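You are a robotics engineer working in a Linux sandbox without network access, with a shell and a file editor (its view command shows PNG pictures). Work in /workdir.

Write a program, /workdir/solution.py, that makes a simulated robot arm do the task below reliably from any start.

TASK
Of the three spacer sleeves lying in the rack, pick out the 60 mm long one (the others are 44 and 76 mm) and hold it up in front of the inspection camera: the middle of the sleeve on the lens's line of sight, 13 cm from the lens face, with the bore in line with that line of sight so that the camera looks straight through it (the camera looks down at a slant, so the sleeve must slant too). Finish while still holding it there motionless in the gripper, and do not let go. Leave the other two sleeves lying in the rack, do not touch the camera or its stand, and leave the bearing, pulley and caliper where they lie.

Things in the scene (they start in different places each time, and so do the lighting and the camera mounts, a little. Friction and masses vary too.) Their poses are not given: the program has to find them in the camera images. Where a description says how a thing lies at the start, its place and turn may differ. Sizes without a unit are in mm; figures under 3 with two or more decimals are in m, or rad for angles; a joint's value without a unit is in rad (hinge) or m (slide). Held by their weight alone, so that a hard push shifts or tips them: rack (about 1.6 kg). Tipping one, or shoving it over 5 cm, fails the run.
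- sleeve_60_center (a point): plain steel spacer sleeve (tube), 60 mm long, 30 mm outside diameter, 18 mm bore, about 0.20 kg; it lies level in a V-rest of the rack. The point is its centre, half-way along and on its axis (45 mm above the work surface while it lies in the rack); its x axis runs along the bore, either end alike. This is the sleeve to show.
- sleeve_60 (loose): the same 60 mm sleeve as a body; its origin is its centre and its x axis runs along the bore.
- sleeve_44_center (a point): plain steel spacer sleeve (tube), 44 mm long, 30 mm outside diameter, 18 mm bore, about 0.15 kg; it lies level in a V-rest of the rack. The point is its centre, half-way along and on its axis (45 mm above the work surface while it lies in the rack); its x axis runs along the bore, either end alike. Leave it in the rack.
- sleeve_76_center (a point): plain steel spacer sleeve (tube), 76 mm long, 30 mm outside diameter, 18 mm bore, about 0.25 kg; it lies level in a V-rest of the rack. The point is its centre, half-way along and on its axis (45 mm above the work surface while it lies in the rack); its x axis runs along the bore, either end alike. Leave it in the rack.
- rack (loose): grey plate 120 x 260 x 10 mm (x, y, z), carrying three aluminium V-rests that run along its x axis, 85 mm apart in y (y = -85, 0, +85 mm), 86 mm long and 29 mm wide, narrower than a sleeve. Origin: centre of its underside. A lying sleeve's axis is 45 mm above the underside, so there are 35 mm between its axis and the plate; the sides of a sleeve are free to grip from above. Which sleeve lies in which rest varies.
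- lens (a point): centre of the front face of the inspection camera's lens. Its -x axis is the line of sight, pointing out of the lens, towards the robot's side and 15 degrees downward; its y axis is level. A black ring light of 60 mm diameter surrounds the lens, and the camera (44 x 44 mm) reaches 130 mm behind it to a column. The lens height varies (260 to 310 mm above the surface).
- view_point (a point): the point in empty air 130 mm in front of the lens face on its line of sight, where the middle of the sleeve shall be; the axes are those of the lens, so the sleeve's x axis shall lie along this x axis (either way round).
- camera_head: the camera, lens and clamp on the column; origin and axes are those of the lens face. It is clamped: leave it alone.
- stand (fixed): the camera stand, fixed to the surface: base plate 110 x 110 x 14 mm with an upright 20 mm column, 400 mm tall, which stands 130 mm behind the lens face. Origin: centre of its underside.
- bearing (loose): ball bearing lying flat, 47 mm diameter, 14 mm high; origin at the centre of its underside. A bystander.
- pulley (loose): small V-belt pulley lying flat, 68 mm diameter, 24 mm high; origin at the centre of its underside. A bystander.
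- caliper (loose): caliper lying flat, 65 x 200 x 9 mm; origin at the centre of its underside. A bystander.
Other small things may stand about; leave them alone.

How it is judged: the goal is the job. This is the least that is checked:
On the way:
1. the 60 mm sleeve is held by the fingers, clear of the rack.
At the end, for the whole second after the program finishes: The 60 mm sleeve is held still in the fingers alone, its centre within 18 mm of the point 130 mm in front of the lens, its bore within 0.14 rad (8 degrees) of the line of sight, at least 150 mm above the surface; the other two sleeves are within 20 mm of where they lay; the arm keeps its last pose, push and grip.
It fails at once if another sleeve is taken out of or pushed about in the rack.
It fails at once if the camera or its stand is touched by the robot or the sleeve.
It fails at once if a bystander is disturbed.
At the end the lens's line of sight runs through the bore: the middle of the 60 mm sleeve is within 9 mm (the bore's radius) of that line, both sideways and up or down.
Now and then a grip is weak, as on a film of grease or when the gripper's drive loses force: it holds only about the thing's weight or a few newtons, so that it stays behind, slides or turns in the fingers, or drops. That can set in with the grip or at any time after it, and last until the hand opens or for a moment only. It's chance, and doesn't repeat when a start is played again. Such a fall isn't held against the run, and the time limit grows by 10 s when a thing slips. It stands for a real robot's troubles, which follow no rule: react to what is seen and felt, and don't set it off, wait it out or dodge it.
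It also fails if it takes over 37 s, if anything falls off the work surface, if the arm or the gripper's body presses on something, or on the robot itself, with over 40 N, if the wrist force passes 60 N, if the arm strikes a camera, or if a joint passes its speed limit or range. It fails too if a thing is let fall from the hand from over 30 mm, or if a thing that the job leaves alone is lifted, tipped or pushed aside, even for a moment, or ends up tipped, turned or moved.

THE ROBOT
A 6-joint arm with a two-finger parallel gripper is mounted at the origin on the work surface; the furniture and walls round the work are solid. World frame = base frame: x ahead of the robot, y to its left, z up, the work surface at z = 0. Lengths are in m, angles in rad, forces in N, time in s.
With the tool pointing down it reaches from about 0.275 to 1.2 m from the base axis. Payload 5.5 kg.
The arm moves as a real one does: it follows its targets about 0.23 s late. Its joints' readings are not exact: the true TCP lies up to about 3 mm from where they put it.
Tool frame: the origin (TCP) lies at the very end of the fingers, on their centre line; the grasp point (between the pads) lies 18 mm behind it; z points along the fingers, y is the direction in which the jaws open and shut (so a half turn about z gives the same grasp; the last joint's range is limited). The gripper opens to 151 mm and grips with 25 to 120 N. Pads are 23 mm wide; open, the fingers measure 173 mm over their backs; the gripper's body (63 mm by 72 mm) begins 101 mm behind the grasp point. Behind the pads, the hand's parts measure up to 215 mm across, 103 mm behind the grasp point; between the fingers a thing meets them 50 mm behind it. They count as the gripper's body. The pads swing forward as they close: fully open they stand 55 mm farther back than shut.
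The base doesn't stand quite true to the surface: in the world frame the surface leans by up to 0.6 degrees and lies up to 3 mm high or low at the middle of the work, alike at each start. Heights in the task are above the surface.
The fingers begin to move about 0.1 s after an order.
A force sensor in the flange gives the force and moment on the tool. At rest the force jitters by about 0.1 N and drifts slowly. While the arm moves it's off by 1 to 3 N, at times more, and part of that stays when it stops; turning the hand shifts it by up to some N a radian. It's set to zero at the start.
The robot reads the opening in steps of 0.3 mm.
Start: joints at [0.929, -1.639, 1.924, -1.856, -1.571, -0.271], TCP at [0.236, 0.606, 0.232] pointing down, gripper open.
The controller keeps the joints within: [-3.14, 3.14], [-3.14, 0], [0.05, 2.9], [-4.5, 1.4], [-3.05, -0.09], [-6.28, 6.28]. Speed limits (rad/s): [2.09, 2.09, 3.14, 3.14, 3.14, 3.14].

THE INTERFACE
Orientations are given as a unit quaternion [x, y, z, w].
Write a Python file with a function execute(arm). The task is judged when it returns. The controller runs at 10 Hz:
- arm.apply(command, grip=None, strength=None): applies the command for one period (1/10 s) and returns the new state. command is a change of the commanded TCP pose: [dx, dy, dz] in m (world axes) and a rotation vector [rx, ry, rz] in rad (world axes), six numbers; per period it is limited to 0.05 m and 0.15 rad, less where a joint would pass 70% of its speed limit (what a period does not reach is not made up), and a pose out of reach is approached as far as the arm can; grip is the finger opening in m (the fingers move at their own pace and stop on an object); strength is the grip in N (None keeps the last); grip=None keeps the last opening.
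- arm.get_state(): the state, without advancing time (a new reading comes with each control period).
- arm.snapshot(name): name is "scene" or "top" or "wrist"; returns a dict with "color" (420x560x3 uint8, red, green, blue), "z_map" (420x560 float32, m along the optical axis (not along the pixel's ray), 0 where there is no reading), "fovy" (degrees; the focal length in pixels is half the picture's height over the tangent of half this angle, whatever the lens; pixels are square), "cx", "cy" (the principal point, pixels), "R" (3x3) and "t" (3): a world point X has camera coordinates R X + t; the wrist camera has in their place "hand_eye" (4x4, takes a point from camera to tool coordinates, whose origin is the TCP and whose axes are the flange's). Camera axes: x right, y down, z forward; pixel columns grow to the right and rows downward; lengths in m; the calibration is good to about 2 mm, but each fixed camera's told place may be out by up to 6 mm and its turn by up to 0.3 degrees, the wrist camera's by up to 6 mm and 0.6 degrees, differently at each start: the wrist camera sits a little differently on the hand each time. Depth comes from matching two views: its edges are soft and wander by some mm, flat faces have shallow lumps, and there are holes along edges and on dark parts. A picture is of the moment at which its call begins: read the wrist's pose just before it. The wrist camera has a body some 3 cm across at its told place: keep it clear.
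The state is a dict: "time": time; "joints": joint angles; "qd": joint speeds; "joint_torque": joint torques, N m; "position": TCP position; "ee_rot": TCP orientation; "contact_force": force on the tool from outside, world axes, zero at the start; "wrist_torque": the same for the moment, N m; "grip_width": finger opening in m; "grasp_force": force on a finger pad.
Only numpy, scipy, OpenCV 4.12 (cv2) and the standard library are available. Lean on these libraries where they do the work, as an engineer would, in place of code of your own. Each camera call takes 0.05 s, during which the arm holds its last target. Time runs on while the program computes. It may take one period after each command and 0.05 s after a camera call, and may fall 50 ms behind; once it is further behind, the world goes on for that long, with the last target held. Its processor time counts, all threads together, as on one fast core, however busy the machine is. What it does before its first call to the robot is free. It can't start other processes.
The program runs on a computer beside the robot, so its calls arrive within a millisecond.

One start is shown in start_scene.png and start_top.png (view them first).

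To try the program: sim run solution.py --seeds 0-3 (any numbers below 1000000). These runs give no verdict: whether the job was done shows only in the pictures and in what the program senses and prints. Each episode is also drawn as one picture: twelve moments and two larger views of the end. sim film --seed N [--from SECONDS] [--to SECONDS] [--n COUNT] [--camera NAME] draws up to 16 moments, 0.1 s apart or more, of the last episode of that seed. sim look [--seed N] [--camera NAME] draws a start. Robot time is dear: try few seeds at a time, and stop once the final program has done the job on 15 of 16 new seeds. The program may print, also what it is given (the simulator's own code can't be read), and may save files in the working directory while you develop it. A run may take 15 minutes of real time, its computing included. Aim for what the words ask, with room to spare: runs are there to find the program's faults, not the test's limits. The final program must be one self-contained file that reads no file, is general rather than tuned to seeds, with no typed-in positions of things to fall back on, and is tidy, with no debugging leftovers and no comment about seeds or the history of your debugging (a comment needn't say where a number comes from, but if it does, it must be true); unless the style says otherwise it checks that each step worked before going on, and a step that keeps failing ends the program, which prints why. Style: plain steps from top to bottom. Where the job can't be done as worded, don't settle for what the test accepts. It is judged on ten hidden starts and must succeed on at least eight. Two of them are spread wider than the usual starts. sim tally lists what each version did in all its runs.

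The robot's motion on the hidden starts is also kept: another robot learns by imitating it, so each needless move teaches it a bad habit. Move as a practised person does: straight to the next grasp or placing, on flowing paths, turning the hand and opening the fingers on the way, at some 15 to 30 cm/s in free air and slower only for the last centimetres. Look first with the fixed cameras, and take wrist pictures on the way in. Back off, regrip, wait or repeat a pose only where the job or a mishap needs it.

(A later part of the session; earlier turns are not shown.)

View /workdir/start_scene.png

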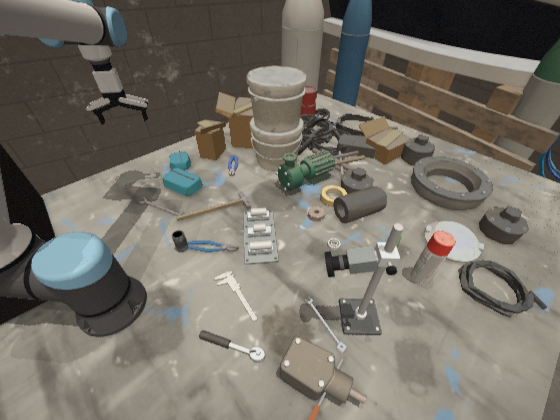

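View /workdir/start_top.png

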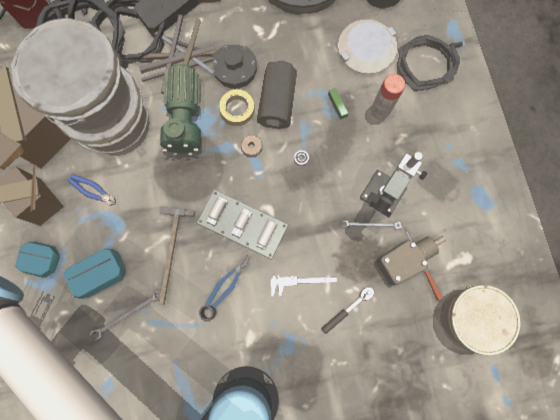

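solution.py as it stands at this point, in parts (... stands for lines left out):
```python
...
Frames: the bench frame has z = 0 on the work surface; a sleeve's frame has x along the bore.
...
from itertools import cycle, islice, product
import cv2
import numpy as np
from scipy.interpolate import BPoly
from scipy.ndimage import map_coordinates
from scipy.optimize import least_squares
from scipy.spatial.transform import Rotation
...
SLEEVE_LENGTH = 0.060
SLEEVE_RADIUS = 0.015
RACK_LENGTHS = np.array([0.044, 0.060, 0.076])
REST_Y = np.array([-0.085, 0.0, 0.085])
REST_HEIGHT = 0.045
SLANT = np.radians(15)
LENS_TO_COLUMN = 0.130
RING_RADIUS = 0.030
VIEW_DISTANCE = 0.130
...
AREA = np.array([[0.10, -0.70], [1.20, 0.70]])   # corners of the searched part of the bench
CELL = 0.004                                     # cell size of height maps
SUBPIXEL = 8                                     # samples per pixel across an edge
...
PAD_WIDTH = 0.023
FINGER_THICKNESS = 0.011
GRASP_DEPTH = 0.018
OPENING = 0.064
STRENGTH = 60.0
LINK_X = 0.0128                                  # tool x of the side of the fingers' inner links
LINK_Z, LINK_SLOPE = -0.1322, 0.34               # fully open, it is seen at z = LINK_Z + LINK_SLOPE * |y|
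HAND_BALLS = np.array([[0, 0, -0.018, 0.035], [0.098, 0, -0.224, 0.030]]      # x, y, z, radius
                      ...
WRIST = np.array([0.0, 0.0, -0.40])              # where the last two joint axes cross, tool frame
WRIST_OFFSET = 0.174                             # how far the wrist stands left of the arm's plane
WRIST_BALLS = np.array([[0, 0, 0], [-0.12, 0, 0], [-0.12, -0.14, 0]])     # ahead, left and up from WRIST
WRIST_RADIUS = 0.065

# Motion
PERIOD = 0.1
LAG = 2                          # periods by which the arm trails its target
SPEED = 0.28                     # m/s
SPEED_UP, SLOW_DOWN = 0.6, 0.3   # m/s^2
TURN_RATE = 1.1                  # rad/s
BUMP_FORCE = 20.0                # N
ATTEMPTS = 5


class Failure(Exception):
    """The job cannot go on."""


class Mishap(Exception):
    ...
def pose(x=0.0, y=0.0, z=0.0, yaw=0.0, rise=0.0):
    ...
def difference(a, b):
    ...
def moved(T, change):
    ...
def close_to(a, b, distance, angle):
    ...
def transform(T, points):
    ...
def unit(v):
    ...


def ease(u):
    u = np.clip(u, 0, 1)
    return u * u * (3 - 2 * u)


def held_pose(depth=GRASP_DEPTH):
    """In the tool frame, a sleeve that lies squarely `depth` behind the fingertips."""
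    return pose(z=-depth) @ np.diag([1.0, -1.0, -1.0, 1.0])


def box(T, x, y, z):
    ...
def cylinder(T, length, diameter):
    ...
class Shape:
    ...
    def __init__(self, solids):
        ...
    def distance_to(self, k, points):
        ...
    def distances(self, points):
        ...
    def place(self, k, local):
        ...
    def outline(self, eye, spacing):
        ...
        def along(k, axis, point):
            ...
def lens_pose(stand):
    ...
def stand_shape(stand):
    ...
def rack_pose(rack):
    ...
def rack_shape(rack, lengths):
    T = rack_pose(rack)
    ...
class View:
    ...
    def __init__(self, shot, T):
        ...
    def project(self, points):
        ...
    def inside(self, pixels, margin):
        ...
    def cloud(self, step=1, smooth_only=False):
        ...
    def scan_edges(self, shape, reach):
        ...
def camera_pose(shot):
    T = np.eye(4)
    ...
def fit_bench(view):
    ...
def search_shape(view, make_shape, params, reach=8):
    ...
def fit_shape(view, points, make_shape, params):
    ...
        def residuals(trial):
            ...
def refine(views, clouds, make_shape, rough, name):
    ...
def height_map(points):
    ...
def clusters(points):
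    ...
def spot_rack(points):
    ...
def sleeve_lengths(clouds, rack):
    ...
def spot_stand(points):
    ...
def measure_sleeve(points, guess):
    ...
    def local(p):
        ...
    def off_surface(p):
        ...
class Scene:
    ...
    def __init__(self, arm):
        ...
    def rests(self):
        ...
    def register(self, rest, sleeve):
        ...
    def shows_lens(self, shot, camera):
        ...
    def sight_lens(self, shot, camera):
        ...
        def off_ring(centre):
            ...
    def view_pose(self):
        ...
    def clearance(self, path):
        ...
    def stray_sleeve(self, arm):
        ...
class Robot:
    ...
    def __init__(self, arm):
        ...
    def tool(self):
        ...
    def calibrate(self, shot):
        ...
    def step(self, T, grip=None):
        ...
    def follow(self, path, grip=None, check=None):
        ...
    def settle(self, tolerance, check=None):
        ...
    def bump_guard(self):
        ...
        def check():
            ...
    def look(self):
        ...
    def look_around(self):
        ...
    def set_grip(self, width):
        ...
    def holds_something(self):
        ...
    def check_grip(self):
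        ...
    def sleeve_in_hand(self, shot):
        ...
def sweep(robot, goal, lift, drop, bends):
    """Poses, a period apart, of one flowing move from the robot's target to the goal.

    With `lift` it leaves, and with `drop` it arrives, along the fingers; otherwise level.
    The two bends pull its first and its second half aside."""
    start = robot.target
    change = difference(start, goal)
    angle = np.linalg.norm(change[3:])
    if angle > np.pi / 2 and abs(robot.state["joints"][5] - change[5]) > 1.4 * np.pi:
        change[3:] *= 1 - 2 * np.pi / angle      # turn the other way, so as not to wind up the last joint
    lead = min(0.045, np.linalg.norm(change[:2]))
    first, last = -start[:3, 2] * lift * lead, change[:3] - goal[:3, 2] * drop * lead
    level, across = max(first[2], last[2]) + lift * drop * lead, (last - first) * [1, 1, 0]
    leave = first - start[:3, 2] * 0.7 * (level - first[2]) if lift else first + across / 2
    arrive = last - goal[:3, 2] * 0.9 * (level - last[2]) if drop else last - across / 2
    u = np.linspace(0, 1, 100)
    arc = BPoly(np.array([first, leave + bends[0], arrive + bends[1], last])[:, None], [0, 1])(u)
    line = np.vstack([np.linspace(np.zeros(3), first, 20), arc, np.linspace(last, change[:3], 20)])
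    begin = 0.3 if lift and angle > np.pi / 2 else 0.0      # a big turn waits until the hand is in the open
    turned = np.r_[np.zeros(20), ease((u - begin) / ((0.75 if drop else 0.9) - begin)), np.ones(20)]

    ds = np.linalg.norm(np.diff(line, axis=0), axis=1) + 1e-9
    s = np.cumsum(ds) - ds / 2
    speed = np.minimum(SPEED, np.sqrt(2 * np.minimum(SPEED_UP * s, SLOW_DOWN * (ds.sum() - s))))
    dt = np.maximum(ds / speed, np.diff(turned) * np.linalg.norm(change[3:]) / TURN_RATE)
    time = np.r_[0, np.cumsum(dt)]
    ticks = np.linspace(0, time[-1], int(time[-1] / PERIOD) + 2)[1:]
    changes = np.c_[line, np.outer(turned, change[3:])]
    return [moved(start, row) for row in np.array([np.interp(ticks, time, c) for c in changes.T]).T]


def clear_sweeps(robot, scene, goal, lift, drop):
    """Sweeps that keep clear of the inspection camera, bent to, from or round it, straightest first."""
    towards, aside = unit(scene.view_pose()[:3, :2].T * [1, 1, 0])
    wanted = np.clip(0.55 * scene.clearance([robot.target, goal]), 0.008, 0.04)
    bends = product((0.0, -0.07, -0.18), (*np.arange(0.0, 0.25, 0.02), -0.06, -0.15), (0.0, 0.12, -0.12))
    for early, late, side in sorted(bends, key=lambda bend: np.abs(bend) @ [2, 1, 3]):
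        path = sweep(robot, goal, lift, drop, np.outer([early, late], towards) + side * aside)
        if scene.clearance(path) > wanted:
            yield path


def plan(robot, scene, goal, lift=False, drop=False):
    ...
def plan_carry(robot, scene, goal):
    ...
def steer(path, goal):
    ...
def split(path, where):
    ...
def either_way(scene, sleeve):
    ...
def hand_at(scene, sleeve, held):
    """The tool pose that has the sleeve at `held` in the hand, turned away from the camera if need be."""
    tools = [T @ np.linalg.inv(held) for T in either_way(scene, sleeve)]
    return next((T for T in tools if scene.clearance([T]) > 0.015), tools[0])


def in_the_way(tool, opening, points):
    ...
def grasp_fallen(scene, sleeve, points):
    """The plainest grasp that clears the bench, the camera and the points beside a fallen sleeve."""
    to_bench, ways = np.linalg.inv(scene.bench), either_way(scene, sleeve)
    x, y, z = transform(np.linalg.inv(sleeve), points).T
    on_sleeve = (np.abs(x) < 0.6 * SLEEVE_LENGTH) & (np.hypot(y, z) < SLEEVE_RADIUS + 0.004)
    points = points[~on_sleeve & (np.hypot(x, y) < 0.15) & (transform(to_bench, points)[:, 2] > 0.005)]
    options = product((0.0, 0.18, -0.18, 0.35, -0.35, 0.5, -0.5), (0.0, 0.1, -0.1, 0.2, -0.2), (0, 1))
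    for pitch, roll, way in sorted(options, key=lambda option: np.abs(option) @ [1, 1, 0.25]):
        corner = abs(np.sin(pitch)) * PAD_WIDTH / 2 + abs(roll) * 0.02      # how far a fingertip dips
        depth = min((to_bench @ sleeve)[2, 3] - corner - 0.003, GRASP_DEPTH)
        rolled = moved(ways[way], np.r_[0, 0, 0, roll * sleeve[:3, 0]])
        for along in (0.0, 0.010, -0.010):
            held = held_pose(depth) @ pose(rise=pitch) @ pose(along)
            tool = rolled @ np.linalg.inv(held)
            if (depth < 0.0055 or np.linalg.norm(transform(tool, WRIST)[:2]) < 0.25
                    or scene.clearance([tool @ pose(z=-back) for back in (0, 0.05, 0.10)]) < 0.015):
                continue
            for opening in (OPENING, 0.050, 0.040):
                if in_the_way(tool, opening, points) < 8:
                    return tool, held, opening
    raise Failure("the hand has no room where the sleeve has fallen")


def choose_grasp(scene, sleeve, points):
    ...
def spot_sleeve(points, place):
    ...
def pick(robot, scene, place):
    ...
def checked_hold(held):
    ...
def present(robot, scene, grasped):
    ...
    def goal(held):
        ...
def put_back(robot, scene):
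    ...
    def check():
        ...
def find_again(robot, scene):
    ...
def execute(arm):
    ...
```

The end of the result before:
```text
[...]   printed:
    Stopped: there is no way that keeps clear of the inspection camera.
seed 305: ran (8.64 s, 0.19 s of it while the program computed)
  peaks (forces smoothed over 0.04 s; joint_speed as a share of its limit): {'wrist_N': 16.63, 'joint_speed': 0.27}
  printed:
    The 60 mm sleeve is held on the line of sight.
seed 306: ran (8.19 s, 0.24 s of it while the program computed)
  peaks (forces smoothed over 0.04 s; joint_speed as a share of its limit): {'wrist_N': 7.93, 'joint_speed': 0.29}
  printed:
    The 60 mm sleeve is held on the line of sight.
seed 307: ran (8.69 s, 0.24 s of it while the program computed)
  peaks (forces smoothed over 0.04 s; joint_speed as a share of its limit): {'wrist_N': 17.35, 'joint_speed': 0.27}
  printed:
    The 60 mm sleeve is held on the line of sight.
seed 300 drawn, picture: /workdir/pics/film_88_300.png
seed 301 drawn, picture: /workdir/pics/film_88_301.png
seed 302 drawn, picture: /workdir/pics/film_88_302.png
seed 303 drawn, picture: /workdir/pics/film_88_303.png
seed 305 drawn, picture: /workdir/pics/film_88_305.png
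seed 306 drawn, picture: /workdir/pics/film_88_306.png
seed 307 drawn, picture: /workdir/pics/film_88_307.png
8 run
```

```bash
cd /workdir && cat cap.py; cat mkdev.py | head -60; cat t16.py; sim look --seed 304
```

```text
import numpy as np, pickle, os, glob
def execute(arm):
    s=arm.get_state()
    d={n:arm.snapshot(n) for n in ("scene","top","wrist")}
    d['state']=s
    k=len(glob.glob('/workdir/data/cap*.pkl'))
    pickle.dump(d,open('/workdir/data/cap%d_%d.pkl'%(k,os.getpid()),'wb'))
import sys
s=open('solution.py').read()
s+='''

# ---- dev harness
import pickle, os, time
_execute=execute
np.set_printoptions(precision=1,suppress=True,linewidth=160)
MODE=%r
class Rec:
    def __init__(s,a): s.a=a;s.log=[];s.shots=[];s.hook=None
    def get_state(s): return s.a.get_state()
    def apply(s,c,grip=None,strength=None):
        if s.hook: grip,strength=s.hook(s,grip,strength)
        st=s.a.apply(c,grip=grip,strength=strength);s.log.append((st,np.array(c),grip));return st
    def snapshot(s,n):
        st=s.a.get_state();x=s.a.snapshot(n);s.shots.append((n,st,x));return x
G={}
def spy(cls,name,f):
    o=getattr(cls,name)
    def w(*a,**k):
        r=o(*a,**k);f(a,r);return r
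    setattr(cls,name,w)
def show(T): return np.r_[T[:3,3]*1e3,np.degrees([np.arctan2(T[1,0],T[0,0]),np.arcsin(T[2,0])])]
spy(Robot,'__init__',lambda a,r:G.update(robot=a[0]))
spy(Scene,'__init__',lambda a,r:(G.update(scene=a[0]),print('t',round(G['arm'].get_state()['time'],2),'rack',a[0].rack*[1e3,1e3,57.3],a[0].lengths*1e3,'view',show(a[0].view_pose()))))
spy(Scene,'register',lambda a,r:print('shift',difference(a[1],a[2])[:3]*1e3))
_sl=Scene.sight_lens
def sl(s,*a):
    b=s.view_pose();t=time.process_time();r=_sl(s,*a);print('lens',r,(np.linalg.inv(b)@s.view_pose())[:3,3]*1e3,round(time.process_time()-t,3));return r
Scene.sight_lens=sl
_fa=find_again
def find_again(*a):
    r=_fa(*a);print('t',round(a[0].state['time'],2),'found',show(r));return r
_gf=grasp_fallen
def grasp_fallen(*a):
    r=_gf(*a);print('fallen',show(a[1]),'tool',show(r[0]),r[0][:3,2]*57,'held',show(r[1]),r[2]);return r
spy(Robot,'sleeve_in_hand',lambda a,r:print('t',round(a[0].state['time'],2),'in hand',None if r is None else show(r),round(a[0].state['grasp_force'],1),round(a[0].state['grip_width']*1e3,1)))
def execute(arm):
    a=G['arm']=Rec(arm)
    if MODE.startswith('drop'):
        z=float(MODE[4:]);n=[0]
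        def hook(s,g,f):
            st=s.log[-1][0] if s.log else None
            if st and n[0]==0 and st['grasp_force']>20 and st['position'][2]>z: n[0]=1;return .04,f
            if 0<n[0]<4: n[0]+=1;return (0.0 if n[0]==4 and g is None else g),f
            return g,f
        a.hook=hook
    extra={}
    try:
        _execute(a);print('end t',round(arm.get_state()['time'],2))
        r,sc=G['robot'],G['scene'];extra=dict(bench=sc.bench,stand=sc.stand,he=r.hand_eye,end=r.tool(),n=len(a.shots),nl=len(a.log))
        if MODE=='truth' and r.holds_something():
            T0=r.target
            if T0[0,0]<0:
                r.follow(sweep(r,pose(z=.05,x=-.03)@T0@pose(yaw=np.pi-.01),False,False,np.zeros((2,3))));T0=T0@pose(yaw=np.pi)
            d=T0[:3,0]*[1,1,0]
            for c in(T0[:3,0]*.06,d*.04+[0,0,.15],d*.12+T0[:3,1]*.11+[0,0,.17]):
                r.follow(sweep(r,moved(T0,np.r_[c,0,0,0]),False,False,np.zeros((2,3))));r.settle(.0005);r.look()
    finally:
from t8 import *
import time
sh,log,ex=pickle.load(open('old/run_truth_461_52.pkl','rb'));d={n:s for n,_,s in sh[:3]}
class Arm:
    def snapshot(self,n):return d[n]
    def get_state(self):return sh[0][1]
r=Robot(Arm());sc=Scene(Arm());T0=r.target;rng=np.random.default_rng(0);C={};X=[]
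for i in range(400):
    sc.rack=rng.uniform([.42,-.11,-.9],[.68,.17,.9]);sc.stand=rng.uniform([.56,-.48,-.72,.255],[.78,-.22,-.12,.315]);rng.shuffle(sc.lengths)
    c=transform(rack_pose(sc.rack),np.array([[x,y,0] for x in(-.06,0,.06) for y in np.linspace(-.13,.13,7)]))
    if np.linalg.norm(c[:,:2]-sc.stand[:2],axis=1).min()<.10:continue
    try:
        k='in';r.target=T0;g,h,o=choose_grasp(sc,sc.rests()[0],np.empty((0,3)));p=plan(r,sc,g,drop=True)
        k='carry';r.target=g;G=sc.view_pose()@np.linalg.inv(h);t=time.process_time();a,b=plan_carry(r,sc,G);t=time.process_time()-t
        k='ok'+(' flip' if g[:3,0]@G[:3,0]<0 else '')+('' if sc.shows_lens(r.first_shot,a[-3]@r.hand_eye) else ' nosight')
        L=lambda P:np.linalg.norm(np.diff([T[:3,3] for T in P],axis=0),axis=1).sum()
        X.append([sc.clearance(p)*1e3,sc.clearance(a+b)*1e3,(L(a+b)-L(plan(r,sc,G,True)))*1e3,t*1e3,np.linalg.norm(transform(G,WRIST)[:2])*1e3])
    except Failure: print(k,(np.linalg.inv(lens_pose(sc.stand)@pose(rise=-SLANT))@sc.rests()[0])[:2,3]*1e3,round(sc.clearance([g])*1e3))
    C[k]=C.get(k,0)+1
print(C);print(np.percentile(X,[0,5,50,95,100],axis=0))
picture: /workdir/pics/look_3.png
```

View /workdir/pics/look_3.png

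```bash
cd /workdir && sim run cap.py --seeds 304 | tail -5; ls -t data | head -3; ls data old | head -120; cat t8.py | head -30
```

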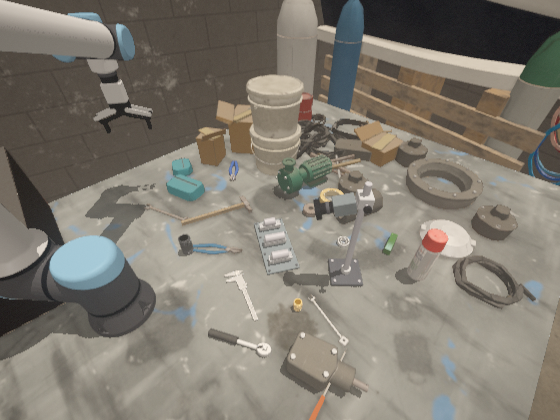

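```text
seed 304: ran (1.45 s)
  peaks (forces smoothed over 0.04 s; joint_speed as a share of its limit): {'wrist_N': 0.03, 'joint_speed': 0.0}
1 run
cap12_3581.pkl
run_drop0.14_438_78.pkl
run_drop0.14_567_50.pkl
data:
cap0_906.pkl
cap10_1278.pkl
cap11_1284.pkl
cap12_3581.pkl
cap1_902.pkl
cap2_905.pkl
cap3_901.pkl
cap4_1244.pkl
cap5_1241.pkl
cap6_1243.pkl
cap7_1245.pkl
cap8_1281.pkl
cap9_1275.pkl
lens.pkl
run_drop0.14_438_78.pkl
run_drop0.14_464_78.pkl
run_drop0.14_567_50.pkl
run_drop0.14_572_22.pkl
run_truth_446_123.pkl
run_truth_526_54.pkl
survey.pkl

old:
run_drop0.14_564_18.pkl
run_drop0.14_567_50.pkl
run_drop0.14_572_22.pkl
run_drop0.14_607_68.pkl
run_drop0.16_481_69.pkl
run_drop0.16_572_22.pkl
run_drop0.16_607_68.pkl
run_drop0.16_622_43.pkl
run_truth_447_137.pkl
run_truth_461_52.pkl
run_truth_468_59.pkl
run_truth_479_60.pkl
run_truth_483_28.pkl
run_truth_492_29.pkl
run_truth_492_96.pkl
run_truth_501_93.pkl
run_truth_502_68.pkl
run_truth_514_23.pkl
run_truth_519_47.pkl
run_truth_523_47.pkl
run_truth_524_98.pkl
run_truth_525_111.pkl
run_truth_527_38.pkl
run_truth_535_54.pkl
run_truth_554_103.pkl
run_truth_570_2.pkl
run_truth_570_56.pkl
run_truth_573_14.pkl
run_truth_607_14.pkl
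run_truth_617_22.pkl
run_truth_629_11.pkl
run_truth_637_20.pkl
import solution as S
from solution import *
import pickle,glob,sys
np.set_printoptions(precision=1,suppress=True,linewidth=160)
truth=pickle.load(open('data/lens.pkl','rb'))
def Tst(st):
    T=np.eye(4);T[:3,:3]=Rotation.from_quat(st['ee_rot']).as_matrix();T[:3,3]=st['position'];return T
def run(tag,mod=lambda n,s:s):
  A=[]
  for f,L in truth.items():
    sh,log,ex=pickle.load(open(f,'rb'));d={n:mod(n,s) for n,_,s in sh[:3]}
    class Arm:
        def snapshot(self,n):return d[n]
    sc=Scene(Arm());fits={}
    views=[View(d[n],T) for n,T in sc.cameras.items()];r0=spot_rack(sc.clouds[0]);s0=spot_stand(sc.clouds[0])
    per=[(fit_shape(v,P,sc.rack_shape,search_shape(v,sc.rack_shape,r0,8)),fit_shape(v,P,stand_shape,search_shape(v,stand_shape,s0,8))) for v,P in zip(views,sc.clouds)]
    _,st,s=sh[3];s=mod('wrist',s);cam=Tst(st)@ex['he'];sl=measure_sleeve(View(s,cam).cloud(2,True),sc.rests()[0]);sl=facing_camera(sc,sl)
    sc.register(s,cam,sl);row=[]
    for r,t in per+[(sc.rack,sc.stand)]:
        V=sc.bench@pose(*(sc.rack[:2]-r[:2]))@lens_pose(t)@pose(-.13);E=np.linalg.inv(L)@V
        row+=[*(E[:3,3]*1e3+[130,0,0]),np.degrees(E[1,0])]
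    row+=list((np.linalg.inv(sc.rests()[0])@sl)[:3,3]*1e3)+[np.degrees((np.linalg.inv(sc.rests()[0])@sl)[1,0])]
    A.append(row)
  A=np.array(A)
  if tag=='base':print(A)
  print(tag,'\n',A.mean(0),'\n',A.std(0))
if __name__=='__main__':
  run('base')
  run('half',lambda n,s:dict(s,cx=s['cx']-.5,cy=s['cy']-.5))
```

```bash
cd /workdir && cat > t18.py <<'E'
from solution import *
import pickle
np.set_printoptions(precision=1,suppress=True,linewidth=160)
d=pickle.load(open('data/cap12_3581.pkl','rb'))
class Arm:
    def snapshot(self,n):return d[n]
    def get_state(self):return d['state']
r=Robot(Arm());sc=Scene(Arm())
print(sc.rack*[1e3,1e3,57.3],sc.lengths,sc.stand*[1e3,1e3,57.3,1e3]);print(sc.view_pose()[:3,3]*1e3)
pl=sc.rests()[0];print(pl[:3,3]*1e3)
for T in either_way(sc,pl): print(sc.clearance([T@np.linalg.inv(held_pose())])*1e3)
g,_,_=choose_grasp(sc,pl,np.empty((0,3)))
print('rel',(np.linalg.inv(lens_pose(sc.stand)@pose(rise=-SLANT))@pl)[:2,3]*1e3)
print([round(sc.clearance([g@pose(z=-b)])*1e3) for b in np.arange(0,.3,.02)])
p=sweep(r,g,False,True,np.zeros((2,3)));print([round(sc.clearance([T])*1e3) for T in p])
cv2.imwrite('pics/s.png',cv2.resize(d['top']['color'][...,::-1],None,fx=2,fy=2))
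E
python3 t18.py
```

```text
[542.2 -34.3 -17.8] [0.1 0.1 0. ] [ 682.7 -279.1  -34.3  301.9]
[ 473.  -135.2  266.7]
[ 516.4 -115.3   43.1]
27.707709197731635
48.19366913193313
rel [-99.7  41.7]
[28, 17, 11, 10, 15, 25, 37, 48, 48, 48, 50, 49, 49, 52, 60]
[681, 671, 656, 637, 615, 594, 574, 555, 536, 519, 503, 487, 473, 459, 432, 405, 377, 350, 324, 297, 271, 246, 221, 197, 171, 140, 111, 84, 58, 36, 19, 11, 11, 14, 19, 23, 26, 28]
```

```bash
cd /workdir && cp solution.py old/sol_v16.py && python3 - <<'E'
s=open('solution.py').read()
def rep(a,b):
    global s
    assert s.count(a)==1,a
    s=s.replace(a,b)
rep('''def held_pose(depth''','''def backed_off(tool, distance):
    """Poses from the tool's own to `distance` back along the fingers."""
    return [tool @ pose(z=-back) for back in np.linspace(0, distance, 5)]


def held_pose(depth''')
rep('''    wanted = np.clip(0.55 * scene.clearance([robot.target, goal]), 0.008, 0.04)
''','''    ends = backed_off(robot.target, lift * LEAD) + backed_off(goal, drop * LEAD)
    wanted = np.clip(0.55 * scene.clearance(ends), 0.006, 0.04)
''')
rep("lead = min(0.045, np","lead = min(LEAD, np")
rep('''TURN_RATE = 1.1                  # rad/s
''','''TURN_RATE = 1.1                  # rad/s
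LEAD = 0.045                     # straight stretch into and out of a grasp
''')
rep("if scene.clearance([T]) > 0.015), tools[0])","if scene.clearance(backed_off(T, 2 * LEAD)) > 0.012), tools[0])")
rep("or scene.clearance([tool @ pose(z=-back) for back in (0, 0.05, 0.10)]) < 0.015):","or scene.clearance(backed_off(tool, 2 * LEAD)) < 0.015):")
open('solution.py','w').write(s)
E
cat > t19.py <<'E'
import sys,importlib,pickle,time,numpy as np
from multiprocessing import Pool
sys.path.insert(0,'old')
np.set_printoptions(precision=1,suppress=True,linewidth=160)
S=importlib.import_module(sys.argv[1]);globals().update({k:v for k,v in vars(S).items() if not k.startswith('__')})
d=pickle.load(open('data/cap12_3581.pkl','rb'))
class Arm:
    def snapshot(self,n):return d[n]
    def get_state(self):return d['state']
r=Robot(Arm());sc=Scene(Arm());T0=r.target;base=sc.rack.copy(),sc.stand.copy(),sc.lengths.copy()
def one(i):
    rng=np.random.default_rng(i)
    sc.rack=rng.uniform([.42,-.13,-.9],[.68,.10,.9]);sc.stand=rng.uniform([.56,-.42,-.8,.255],[.78,-.20,-.10,.315]);sc.lengths=np.array([.044,.076,.06])[::-1] if i%2 else np.array([.044,.06,.076])
    if i==0: sc.rack,sc.stand,sc.lengths=base
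    c=transform(rack_pose(sc.rack),np.array([[x,y,0] for x in(-.06,0,.06) for y in np.linspace(-.13,.13,7)]))
    if np.linalg.norm(c[:,:2]-sc.stand[:2],axis=1).min()<.10:return None
    X=None
    try:
        k='in';r.target=T0;g,h,o=choose_grasp(sc,sc.rests()[0],np.empty((0,3)));t0=time.process_time();p=plan(r,sc,g,drop=True);t0=time.process_time()-t0
        k='carry';r.target=g;G=sc.view_pose()@pose(yaw=np.pi*(g[:3,0]@sc.view_pose()[:3,0]<0))@np.linalg.inv(h);t=time.process_time();a,b=plan_carry(r,sc,G);t=time.process_time()-t
        k='ok'+(' flip' if g[:3,0]@sc.view_pose()[:3,0]<0 else '')+('' if sc.shows_lens(r.first_shot,a[-3]@r.hand_eye) else ' nosight')
        X=[sc.clearance(p)*1e3,sc.clearance(a+b)*1e3,t0*1e3,t*1e3]
    except Failure: print(i,k,(np.linalg.inv(lens_pose(sc.stand)@pose(rise=-SLANT))@sc.rests()[0])[:2,3]*1e3,[round(sc.clearance([T@np.linalg.inv(held_pose())@pose(z=-b) for b in (0,.045,.09)])*1e3) for T in either_way(sc,sc.rests()[0])])
    if i==0:print('304:',k,X)
    return k,X
R=[x for x in Pool().map(one,range(1500)) if x]
from collections import Counter
print(Counter(k for k,_ in R));print(np.percentile([x for _,x in R if x],[0,1,5,50,95,100],axis=0))
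E
nproc; export OMP_NUM_THREADS=1 OPENBLAS_NUM_THREADS=1; time python3 t19.py sol_v16 | tail -50; time python3 t19.py solution | tail -50
```

```text
4
303 in [-33.4  34.4] [-18, -18]
331 in [-57.5  21.4] [-24, 3]
743 in [-61.2  -5.6] [-10, 6]
967 in [-106.3   78.9] [4, 67]
1185 in [-28.4  50.8] [-23, -23]
195 in [-54.9 -18.6] [-4, -4]
265 in [-43.6 -61.5] [-17, 4]
483 in [-98.8 -81.6] [-11, 62]
515 in [-0.9 67.6] [-12, -12]
529 in [-2.8 63.4] [-15, -15]
539 in [-59.5  12.3] [3, 3]
779 in [-74.6 -95.1] [-12, 50]
793 in [-89.8  65. ] [12, 45]
841 in [-53.   32.1] [1, 1]
1247 in [-57.    3.7] [-3, 2]
0 in [-99.7  41.7] [10, 48]
304: in None
43 in [-115.   -38.9] [7, 63]
83 in [-38.9  53.2] [-4, -4]
571 in [ 5.7 83.1] [3, 3]
630 in [-56.9  35.4] [-40, 5]
888 in [-38.3  81.5] [-9, 14]
911 in [-44.4  34.9] [-7, -7]
922 in [-57.8 -21.5] [-15, 3]
925 in [163.6 179.6] [0, 0]
111 in [-102.3 -105.1] [3, 77]
139 in [-41.4  41.4] [-8, -8]
405 in [ 9.3 78.9] [-1, -1]
449 in [192.2 183.8] [-12, -12]
461 in [-20.9 104.7] [13, 28]
463 in [-45.8  -4.7] [-29, -10]
1034 in [-28.1  51.6] [-15, -15]
1047 in [-67.7  25.6] [-2, 14]
1357 in [-46.5   4.6] [-31, -9]
1399 in [-48.2  42. ] [-29, 0]
Counter({'ok': 1236, 'ok flip nosight': 35, 'in': 34, 'ok nosight': 9})
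[[  9.2   9.1   2.4   3.3]
 [ 17.6  17.7   2.6   3.8]
 [ 37.2  32.5   2.8   6.3]
 [129.   60.2   4.5  29.3]
 [266.2  68.1   5.6  96.1]
 [404.5  96.    7.5 204.5]]
304: ok flip nosight [np.float64(47.47088033923696), np.float64(47.48021528158278), 7.0131890000000014, 163.712152]
83 in [-38.9  53.2] [-4, -4]
571 in [ 5.7 83.1] [3, 3]
630 in [-56.9  35.4] [-40, 5]
841 in [-53.   32.1] [1, 1]
1185 in [-28.4  50.8] [-23, -23]
195 in [-54.9 -18.6] [-4, -4]
265 in [-43.6 -61.5] [-17, 4]
515 in [-0.9 67.6] [-12, -12]
529 in [-2.8 63.4] [-15, -15]
539 in [-59.5  12.3] [3, 3]
1034 in [-28.1  51.6] [-15, -15]
1247 in [-57.    3.7] [-3, 2]
303 in [-33.4  34.4] [-18, -18]
331 in [-57.5  21.4] [-24, 3]
743 in [-61.2  -5.6] [-10, 6]
911 in [-44.4  34.9] [-7, -7]
922 in [-57.8 -21.5] [-15, 3]
925 in [163.6 179.6] [0, 0]
139 in [-41.4  41.4] [-8, -8]
405 in [ 9.3 78.9] [-1, -1]
449 in [192.2 183.8] [-12, -12]
463 in [-45.8  -4.7] [-29, -10]
1357 in [-46.5   4.6] [-31, -9]
1399 in [-48.2  42. ] [-29, 0]
Counter({'ok': 1238, 'ok flip nosight': 43, 'in': 24, 'ok nosight': 9})
[[ 12.1  12.1   2.7   3.6]
 [ 16.3  17.    2.9   4.1]
 [ 36.2  31.3   3.    5.8]
 [128.5  60.2   4.5  28.9]
 [265.5  68.1   6.3  98.8]
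 [404.5  96.    9.3 199.3]]

real	0m20.488s
user	1m14.404s
sys	0m0.227s

real	0m19.402s
user	1m10.081s
sys	0m0.287s
```

```bash
cd /workdir && cat > t20.py <<'E'
from solution import *
import pickle,glob
np.set_printoptions(precision=0,suppress=True,linewidth=200)
seen=set();A=[]
def caps():
    for f in glob.glob('data/cap*.pkl'): yield pickle.load(open(f,'rb'))
    for f in glob.glob('data/run*.pkl')+glob.glob('old/run*.pkl'):
        sh=pickle.load(open(f,'rb'))[0];yield {n:s for n,_,s in sh[:3]}
for d in caps():
    class Arm:
        def snapshot(self,n):return d[n]
    try: sc=Scene(Arm())
    except Exception as e: print('ERR',e);continue
    key=tuple(np.round(sc.rack[:2]*200))
    if key in seen: continue
    seen.add(key)
    L=np.linalg.inv(lens_pose(sc.stand)@pose(rise=-SLANT))
    rel=sorted([(L@p)[:2,3]*1e3 for p in sc.rests()],key=np.linalg.norm)[0]
    A.append(np.r_[sc.rack*[1e3,1e3,57.3],sc.stand*[1e3,1e3,57.3,1e3],rel,np.linalg.norm(rel)])
A=np.array(A);print(A[np.argsort(A[:,-1])]);print(A.min(0),A.max(0))
E
python3 t20.py
```

```text
[[ 637.  -20.    1.  743. -268.  -27.  286.  -38.   97.  104.]
 [ 623.  -43.  -44.  717. -259.  -25.  292.  -73.   76.  105.]
 [ 447. -124.  -30.  608. -319.  -32.  294. -106.   -3.  106.]
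 [ 528.  -39.   14.  639. -288.  -28.  299.  -29.  104.  108.]
 [ 542.  -34.  -18.  683. -279.  -34.  302. -100.   42.  108.]
 [ 485.  -21.   15.  708. -241.  -29.  284. -112.   23.  115.]
 [ 479.  -61.   24.  626. -287.  -14.  288.  -16.  116.  117.]
 [ 526.  -55.    6.  641. -333.  -34.  307.  -65.  102.  121.]
 [ 573.  -23.  -19.  679. -294.  -34.  263.  -87.   85.  122.]
 [ 492.  -29.    0.  714. -235.  -31.  291. -122.  -12.  123.]
 [ 542.    3.  -26.  645. -265.  -34.  265.  -93.   80.  123.]
 [ 573.  -15.  -16.  688. -275.  -23.  278.  -67.  111.  130.]
 [ 607.  -68.   -3.  662. -327.  -24.  290.    6.  135.  136.]
 [ 567.   50.  -28.  689. -223.  -34.  292. -115.   72.  136.]
 [ 493.  -96.  -39.  689. -270.  -22.  273. -142.    7.  142.]
 [ 565.   18.  -12.  629. -280.  -30.  262.  -49.  144.  152.]
 [ 617.  -22.    1.  670. -338.  -31.  282.  -31.  173.  175.]
 [ 501.  -93.    7.  621. -419.  -28.  306.  -80.  163.  181.]
 [ 468.   60.   20.  627. -290.  -35.  307. -131.  148.  197.]
 [ 462.   53.  -13.  627. -261.  -19.  306. -120.  157.  198.]
 [ 571.    2.   -2.  607. -292.  -14.  282.   43.  194.  198.]
 [ 519.   48.  -13.  729. -250.  -18.  290. -153.  135.  204.]
 [ 536.  -55.    8.  608. -387.  -20.  265.  -11.  213.  213.]
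 [ 608.   15.   15.  668. -353.  -33.  271.  -59.  217.  225.]
 [ 570.   56.  -18.  679. -317.  -31.  291. -137.  179.  226.]
 [ 484.  -29.  -27.  644. -351.  -13.  275. -118.  197.  230.]
 [ 503.   68.   -5.  637. -302.  -22.  273. -108.  212.  238.]
 [ 515.  -24.  -18.  594. -386.  -15.  275.  -46.  244.  248.]
 [ 438.   79.  -14.  687. -273.  -26.  265. -230.  122.  261.]
 [ 525.  111.  -14.  707. -249.  -12.  308. -125.  230.  261.]
 [ 523.   47.    0.  646. -370.  -19.  307.  -91.  276.  291.]
 [ 630.   11.   -1.  690. -399.  -17.  308.  -23.  294.  295.]
 [ 448.  138.   36.  713. -281.  -14.  267. -161.  290.  332.]
 [ 482.   70.  -27.  599. -410.  -32.  290. -216.  261.  338.]
 [ 554.  104.   12.  635. -416.  -34.  301. -164.  328.  367.]
 [ 465.   79.   -5.  637. -416.  -20.  282. -178.  326.  371.]
 [ 525.   99.    0.  608. -455.  -30.  288. -174.  366.  406.]]
[ 438. -124.  -44.  594. -455.  -35.  262. -230.  -12.  104.] [ 637.  138.   36.  743. -223.  -12.  308.   43.  366.  406.]
```

```bash
cd /workdir && mv data/run_* old/; python3 mkdev.py truth && sim run dev.py --seeds 304 | tail -30; python3 truth.py
```

```text
seed 304: ran (18.89 s, 0.19 s of it while the program computed)
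  peaks (forces smoothed over 0.04 s; joint_speed as a share of its limit): {'wrist_N': 16.77, 'joint_speed': 0.49}
  printed:
    t 0.34 rack [542.3 -34.3 -17.8] [60. 76. 44.] view [ 473.1 -135.1  266.5  -34.3   14.7]
    shift [-4.2  0.5  1.6]
    Mishap: the grip has lost its force.
    t 5.14 in hand [  0.    0.2 -11.6  -0.1   0.4] 12.2 29.1
    t 6.39 found [ 512.4 -114.8   44.7  -17.8   -0.3]
    t 7.79 in hand [  0.2   0.3 -17.    0.1  -0.1] 60.6 26.5
    t 8.54 in hand [  0.1   0.3 -17.    0.1   0.2] 60.6 26.5
    lens False [0. 0. 0.] 0.055
    The wrist camera did not see the lens: going by the fixed cameras.
    t 9.39 in hand [  0.2   0.2 -17.   -0.    0. ] 60.6 26.5
    The 60 mm sleeve is held on the line of sight.
    end t 9.44
    file 542_34
seed 304 drawn, picture: /workdir/pics/film_90_304.png
1 run
data/run_truth_542_34.pkl along,side,up mm; angle; dyaw [-1.4  1.1 -3.9  1.2  0.5] rot [ 0.4  0.1 -0.7 -0.1  0.2]
[-1.4  1.1 -3.9  1.2  0.5] [0. 0. 0. 0. 0.] [1.4 1.1 3.9 1.2 0.5]
```

View /workdir/pics/film_90_304.png

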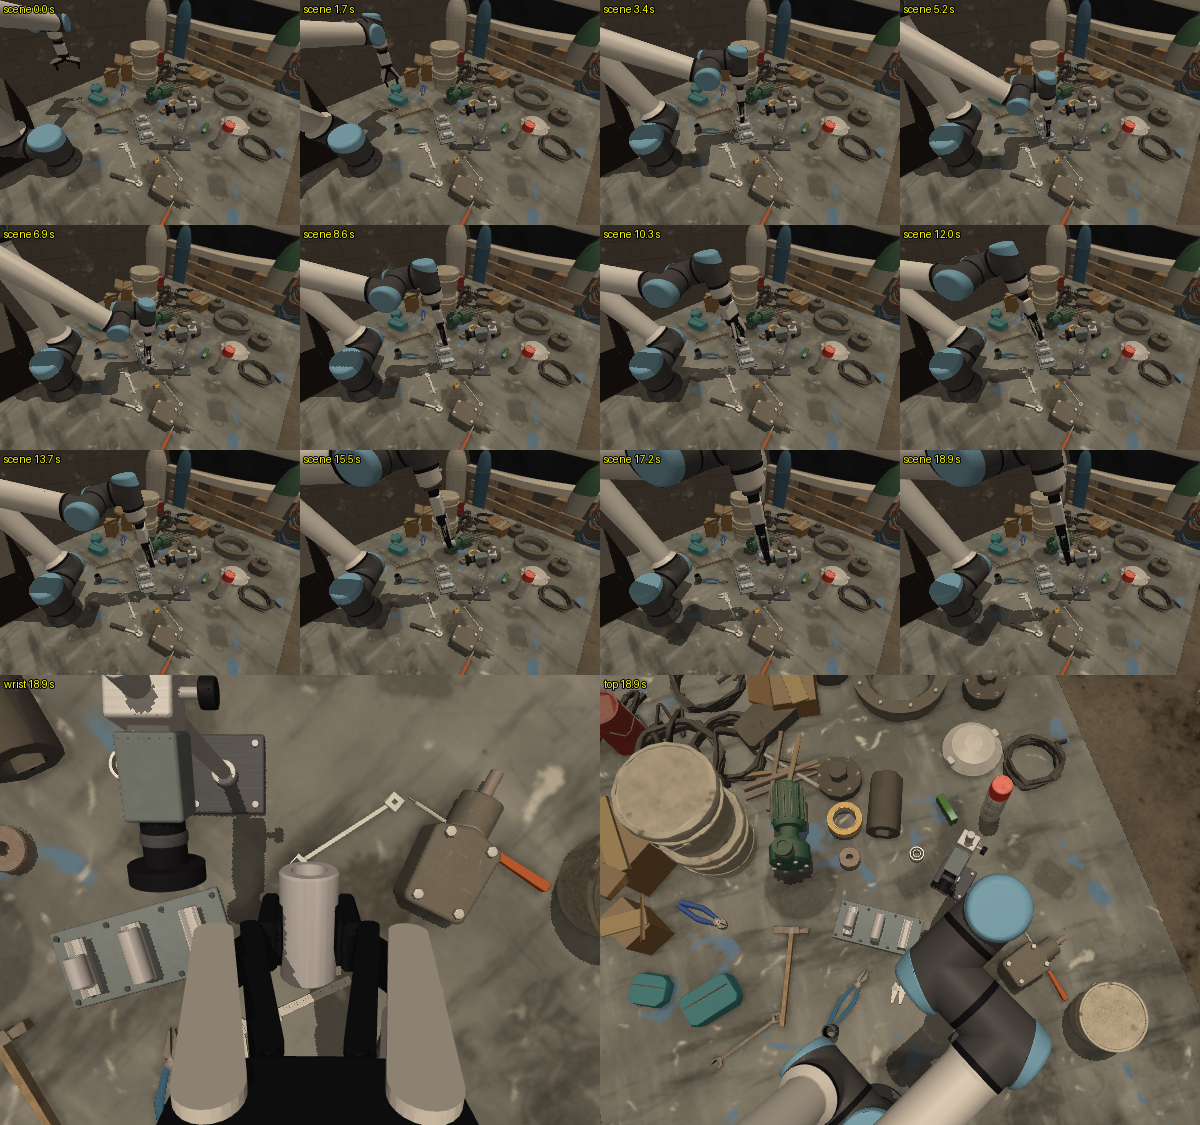

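```bash
cd /workdir && awk 'length>110' solution.py | wc -l; sim run solution.py --seeds 400-407 2>&1 | grep -v "printed:"
```

```text
0
seed 400: ran (8.46 s, 0.31 s of it while the program computed)
  peaks (forces smoothed over 0.04 s; joint_speed as a share of its limit): {'wrist_N': 15.96, 'joint_speed': 0.29}
    The 60 mm sleeve is held on the line of sight.
seed 401: ran (8.67 s, 0.23 s of it while the program computed)
  peaks (forces smoothed over 0.04 s; joint_speed as a share of its limit): {'wrist_N': 25.84, 'joint_speed': 0.31}
    The 60 mm sleeve is held on the line of sight.
seed 402: ran (8.19 s, 0.24 s of it while the program computed)
  peaks (forces smoothed over 0.04 s; joint_speed as a share of its limit): {'wrist_N': 21.75, 'joint_speed': 0.3}
    The 60 mm sleeve is held on the line of sight.
seed 403: ran (8.63 s, 0.38 s of it while the program computed)
  peaks (forces smoothed over 0.04 s; joint_speed as a share of its limit): {'wrist_N': 7.89, 'joint_speed': 0.26}
    The 60 mm sleeve is held on the line of sight.
seed 404: ran (8.44 s, 0.19 s of it while the program computed)
  peaks (forces smoothed over 0.04 s; joint_speed as a share of its limit): {'wrist_N': 8.84, 'joint_speed': 0.28}
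    The 60 mm sleeve is held on the line of sight.
seed 405: ran (8.55 s, 0.2 s of it while the program computed)
  peaks (forces smoothed over 0.04 s; joint_speed as a share of its limit): {'wrist_N': 9.18, 'joint_speed': 0.29}
    The 60 mm sleeve is held on the line of sight.
seed 406: ran (8.71 s, 0.46 s of it while the program computed)
  peaks (forces smoothed over 0.04 s; joint_speed as a share of its limit): {'wrist_N': 15.84, 'joint_speed': 0.32}
    The 60 mm sleeve is held on the line of sight.
seed 407: ran (8.26 s, 0.41 s of it while the program computed)
  peaks (forces smoothed over 0.04 s; joint_speed as a share of its limit): {'wrist_N': 17.96, 'joint_speed': 0.28}
    The 60 mm sleeve is held on the line of sight.
seed 400 drawn, picture: /workdir/pics/film_98_400.png
seed 401 drawn, picture: /workdir/pics/film_98_401.png
seed 402 drawn, picture: /workdir/pics/film_98_402.png
seed 403 drawn, picture: /workdir/pics/film_98_403.png
seed 404 drawn, picture: /workdir/pics/film_98_404.png
seed 405 drawn, picture: /workdir/pics/film_98_405.png
seed 406 drawn, picture: /workdir/pics/film_98_406.png
seed 407 drawn, picture: /workdir/pics/film_98_407.png
8 run
```

```bash
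cd /workdir && sim run solution.py --seeds 408-415 2>&1 | grep -v "printed:"; sim tally | tail -4; python3 - <<'E'
import cv2,glob,numpy as np
ims=[]
for s in range(400,416):
    f=sorted(glob.glob(f'pics/film_*_{s}.png'))
    if not f: continue
    im=cv2.imread(f[-1])[675:];im=cv2.resize(im,None,fx=.62,fy=.62,interpolation=cv2.INTER_AREA);cv2.putText(im,str(s),(5,40),0,1,(0,255,255),2);ims.append(im)
for n in (0,1):
    g=ims[8*n:8*n+8]
    while len(g)<8:g.append(g[0]*0)
    cv2.imwrite(f'pics/ends{n}.png',np.vstack([np.hstack(g[i:i+2]) for i in range(0,8,2)]))
E
```

```text
seed 408: ran (8.58 s, 0.13 s of it while the program computed)
  peaks (forces smoothed over 0.04 s; joint_speed as a share of its limit): {'wrist_N': 14.91, 'joint_speed': 0.32}
    The 60 mm sleeve is held on the line of sight.
seed 409: ran (8.99 s, 0.44 s of it while the program computed)
  peaks (forces smoothed over 0.04 s; joint_speed as a share of its limit): {'wrist_N': 19.63, 'joint_speed': 0.29}
    The 60 mm sleeve is held on the line of sight.
seed 410: ran (8.52 s, 0.38 s of it while the program computed)
  peaks (forces smoothed over 0.04 s; joint_speed as a share of its limit): {'wrist_N': 15.04, 'joint_speed': 0.35}
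    The 60 mm sleeve is held on the line of sight.
seed 411: ran (8.22 s, 0.28 s of it while the program computed)
  peaks (forces smoothed over 0.04 s; joint_speed as a share of its limit): {'wrist_N': 20.4, 'joint_speed': 0.3}
    The 60 mm sleeve is held on the line of sight.
seed 412: ran (8.47 s, 0.22 s of it while the program computed)
  peaks (forces smoothed over 0.04 s; joint_speed as a share of its limit): {'wrist_N': 18.06, 'joint_speed': 0.25}
    The 60 mm sleeve is held on the line of sight.
seed 413: ran (8.89 s, 0.34 s of it while the program computed)
  peaks (forces smoothed over 0.04 s; joint_speed as a share of its limit): {'wrist_N': 5.6, 'joint_speed': 0.34}
    The 60 mm sleeve is held on the line of sight.
seed 414: ran (8.87 s, 0.22 s of it while the program computed)
  peaks (forces smoothed over 0.04 s; joint_speed as a share of its limit): {'wrist_N': 9.26, 'joint_speed': 0.32}
    The 60 mm sleeve is held on the line of sight.
seed 415: ran (8.72 s, 0.27 s of it while the program computed)
  peaks (forces smoothed over 0.04 s; joint_speed as a share of its limit): {'wrist_N': 4.87, 'joint_speed': 0.25}
    The 60 mm sleeve is held on the line of sight.
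seed 408 drawn, picture: /workdir/pics/film_106_408.png
seed 409 drawn, picture: /workdir/pics/film_106_409.png
seed 410 drawn, picture: /workdir/pics/film_106_410.png
seed 411 drawn, picture: /workdir/pics/film_106_411.png
seed 412 drawn, picture: /workdir/pics/film_106_412.png
seed 413 drawn, picture: /workdir/pics/film_106_413.png
seed 414 drawn, picture: /workdir/pics/film_106_414.png
seed 415 drawn, picture: /workdir/pics/film_106_415.png
8 run
version 15, dev.py: 4 runs, on seeds 19,23-25; peak wrist force 17 N, highest fall 130 mm, largest shift of a thing to be left alone 31 mm
version 16, solution.py: 8 runs, on seeds 300-307; peak wrist force 17 N, highest fall 0 mm, largest shift of a thing to be left alone 2 mm
version 17, dev.py: 1 runs, on seeds 304; peak wrist force 17 N, highest fall 0 mm, largest shift of a thing to be left alone 0 mm
version 18, solution.py as it stands: 16 runs, on seeds 400-415; peak wrist force 26 N, highest fall 0 mm, largest shift of a thing to be left alone 2 mm
```

View /workdir/pics/ends0.png

View /workdir/pics/ends1.png

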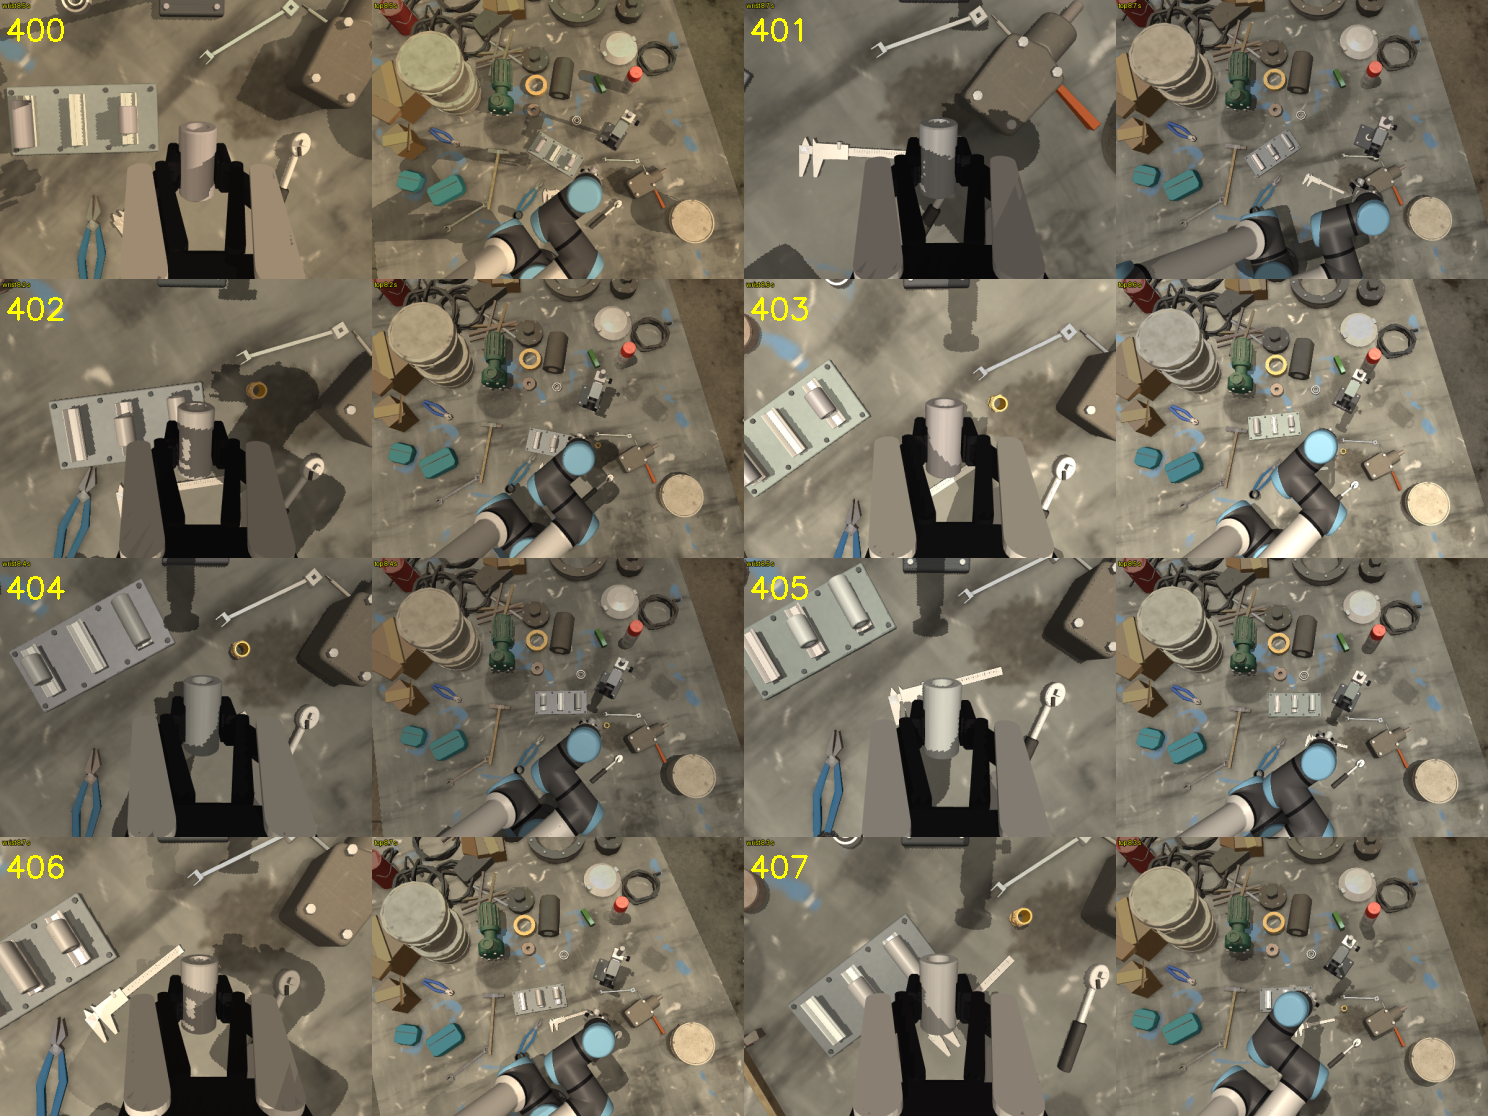

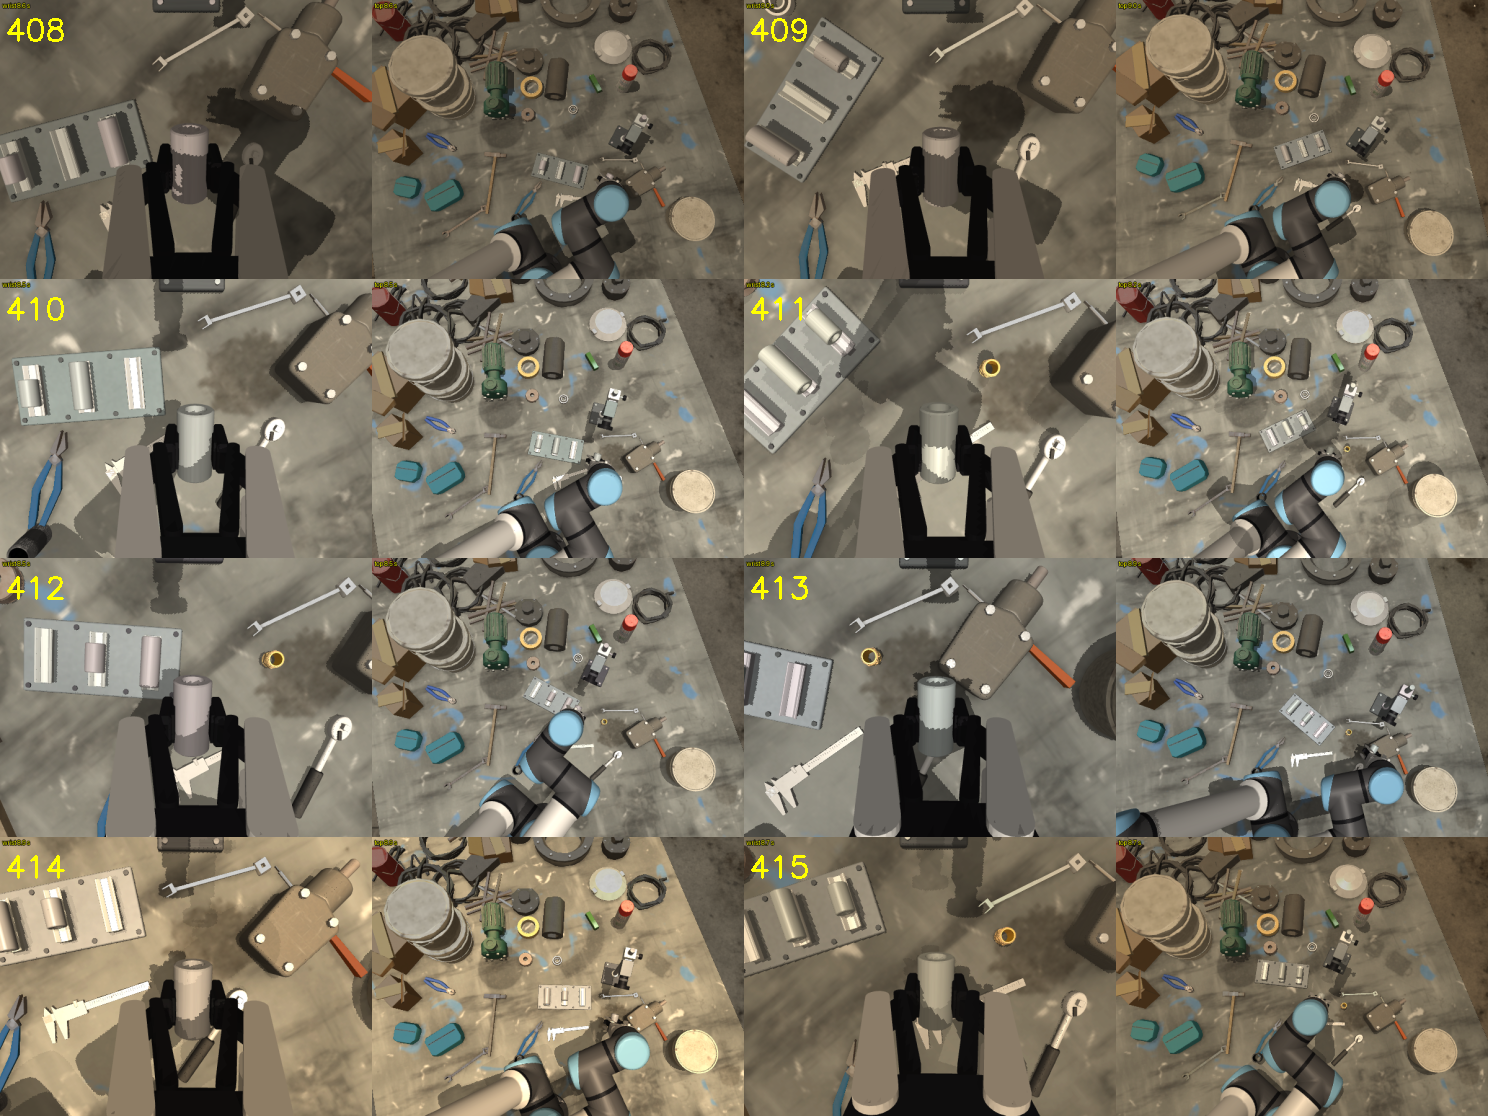

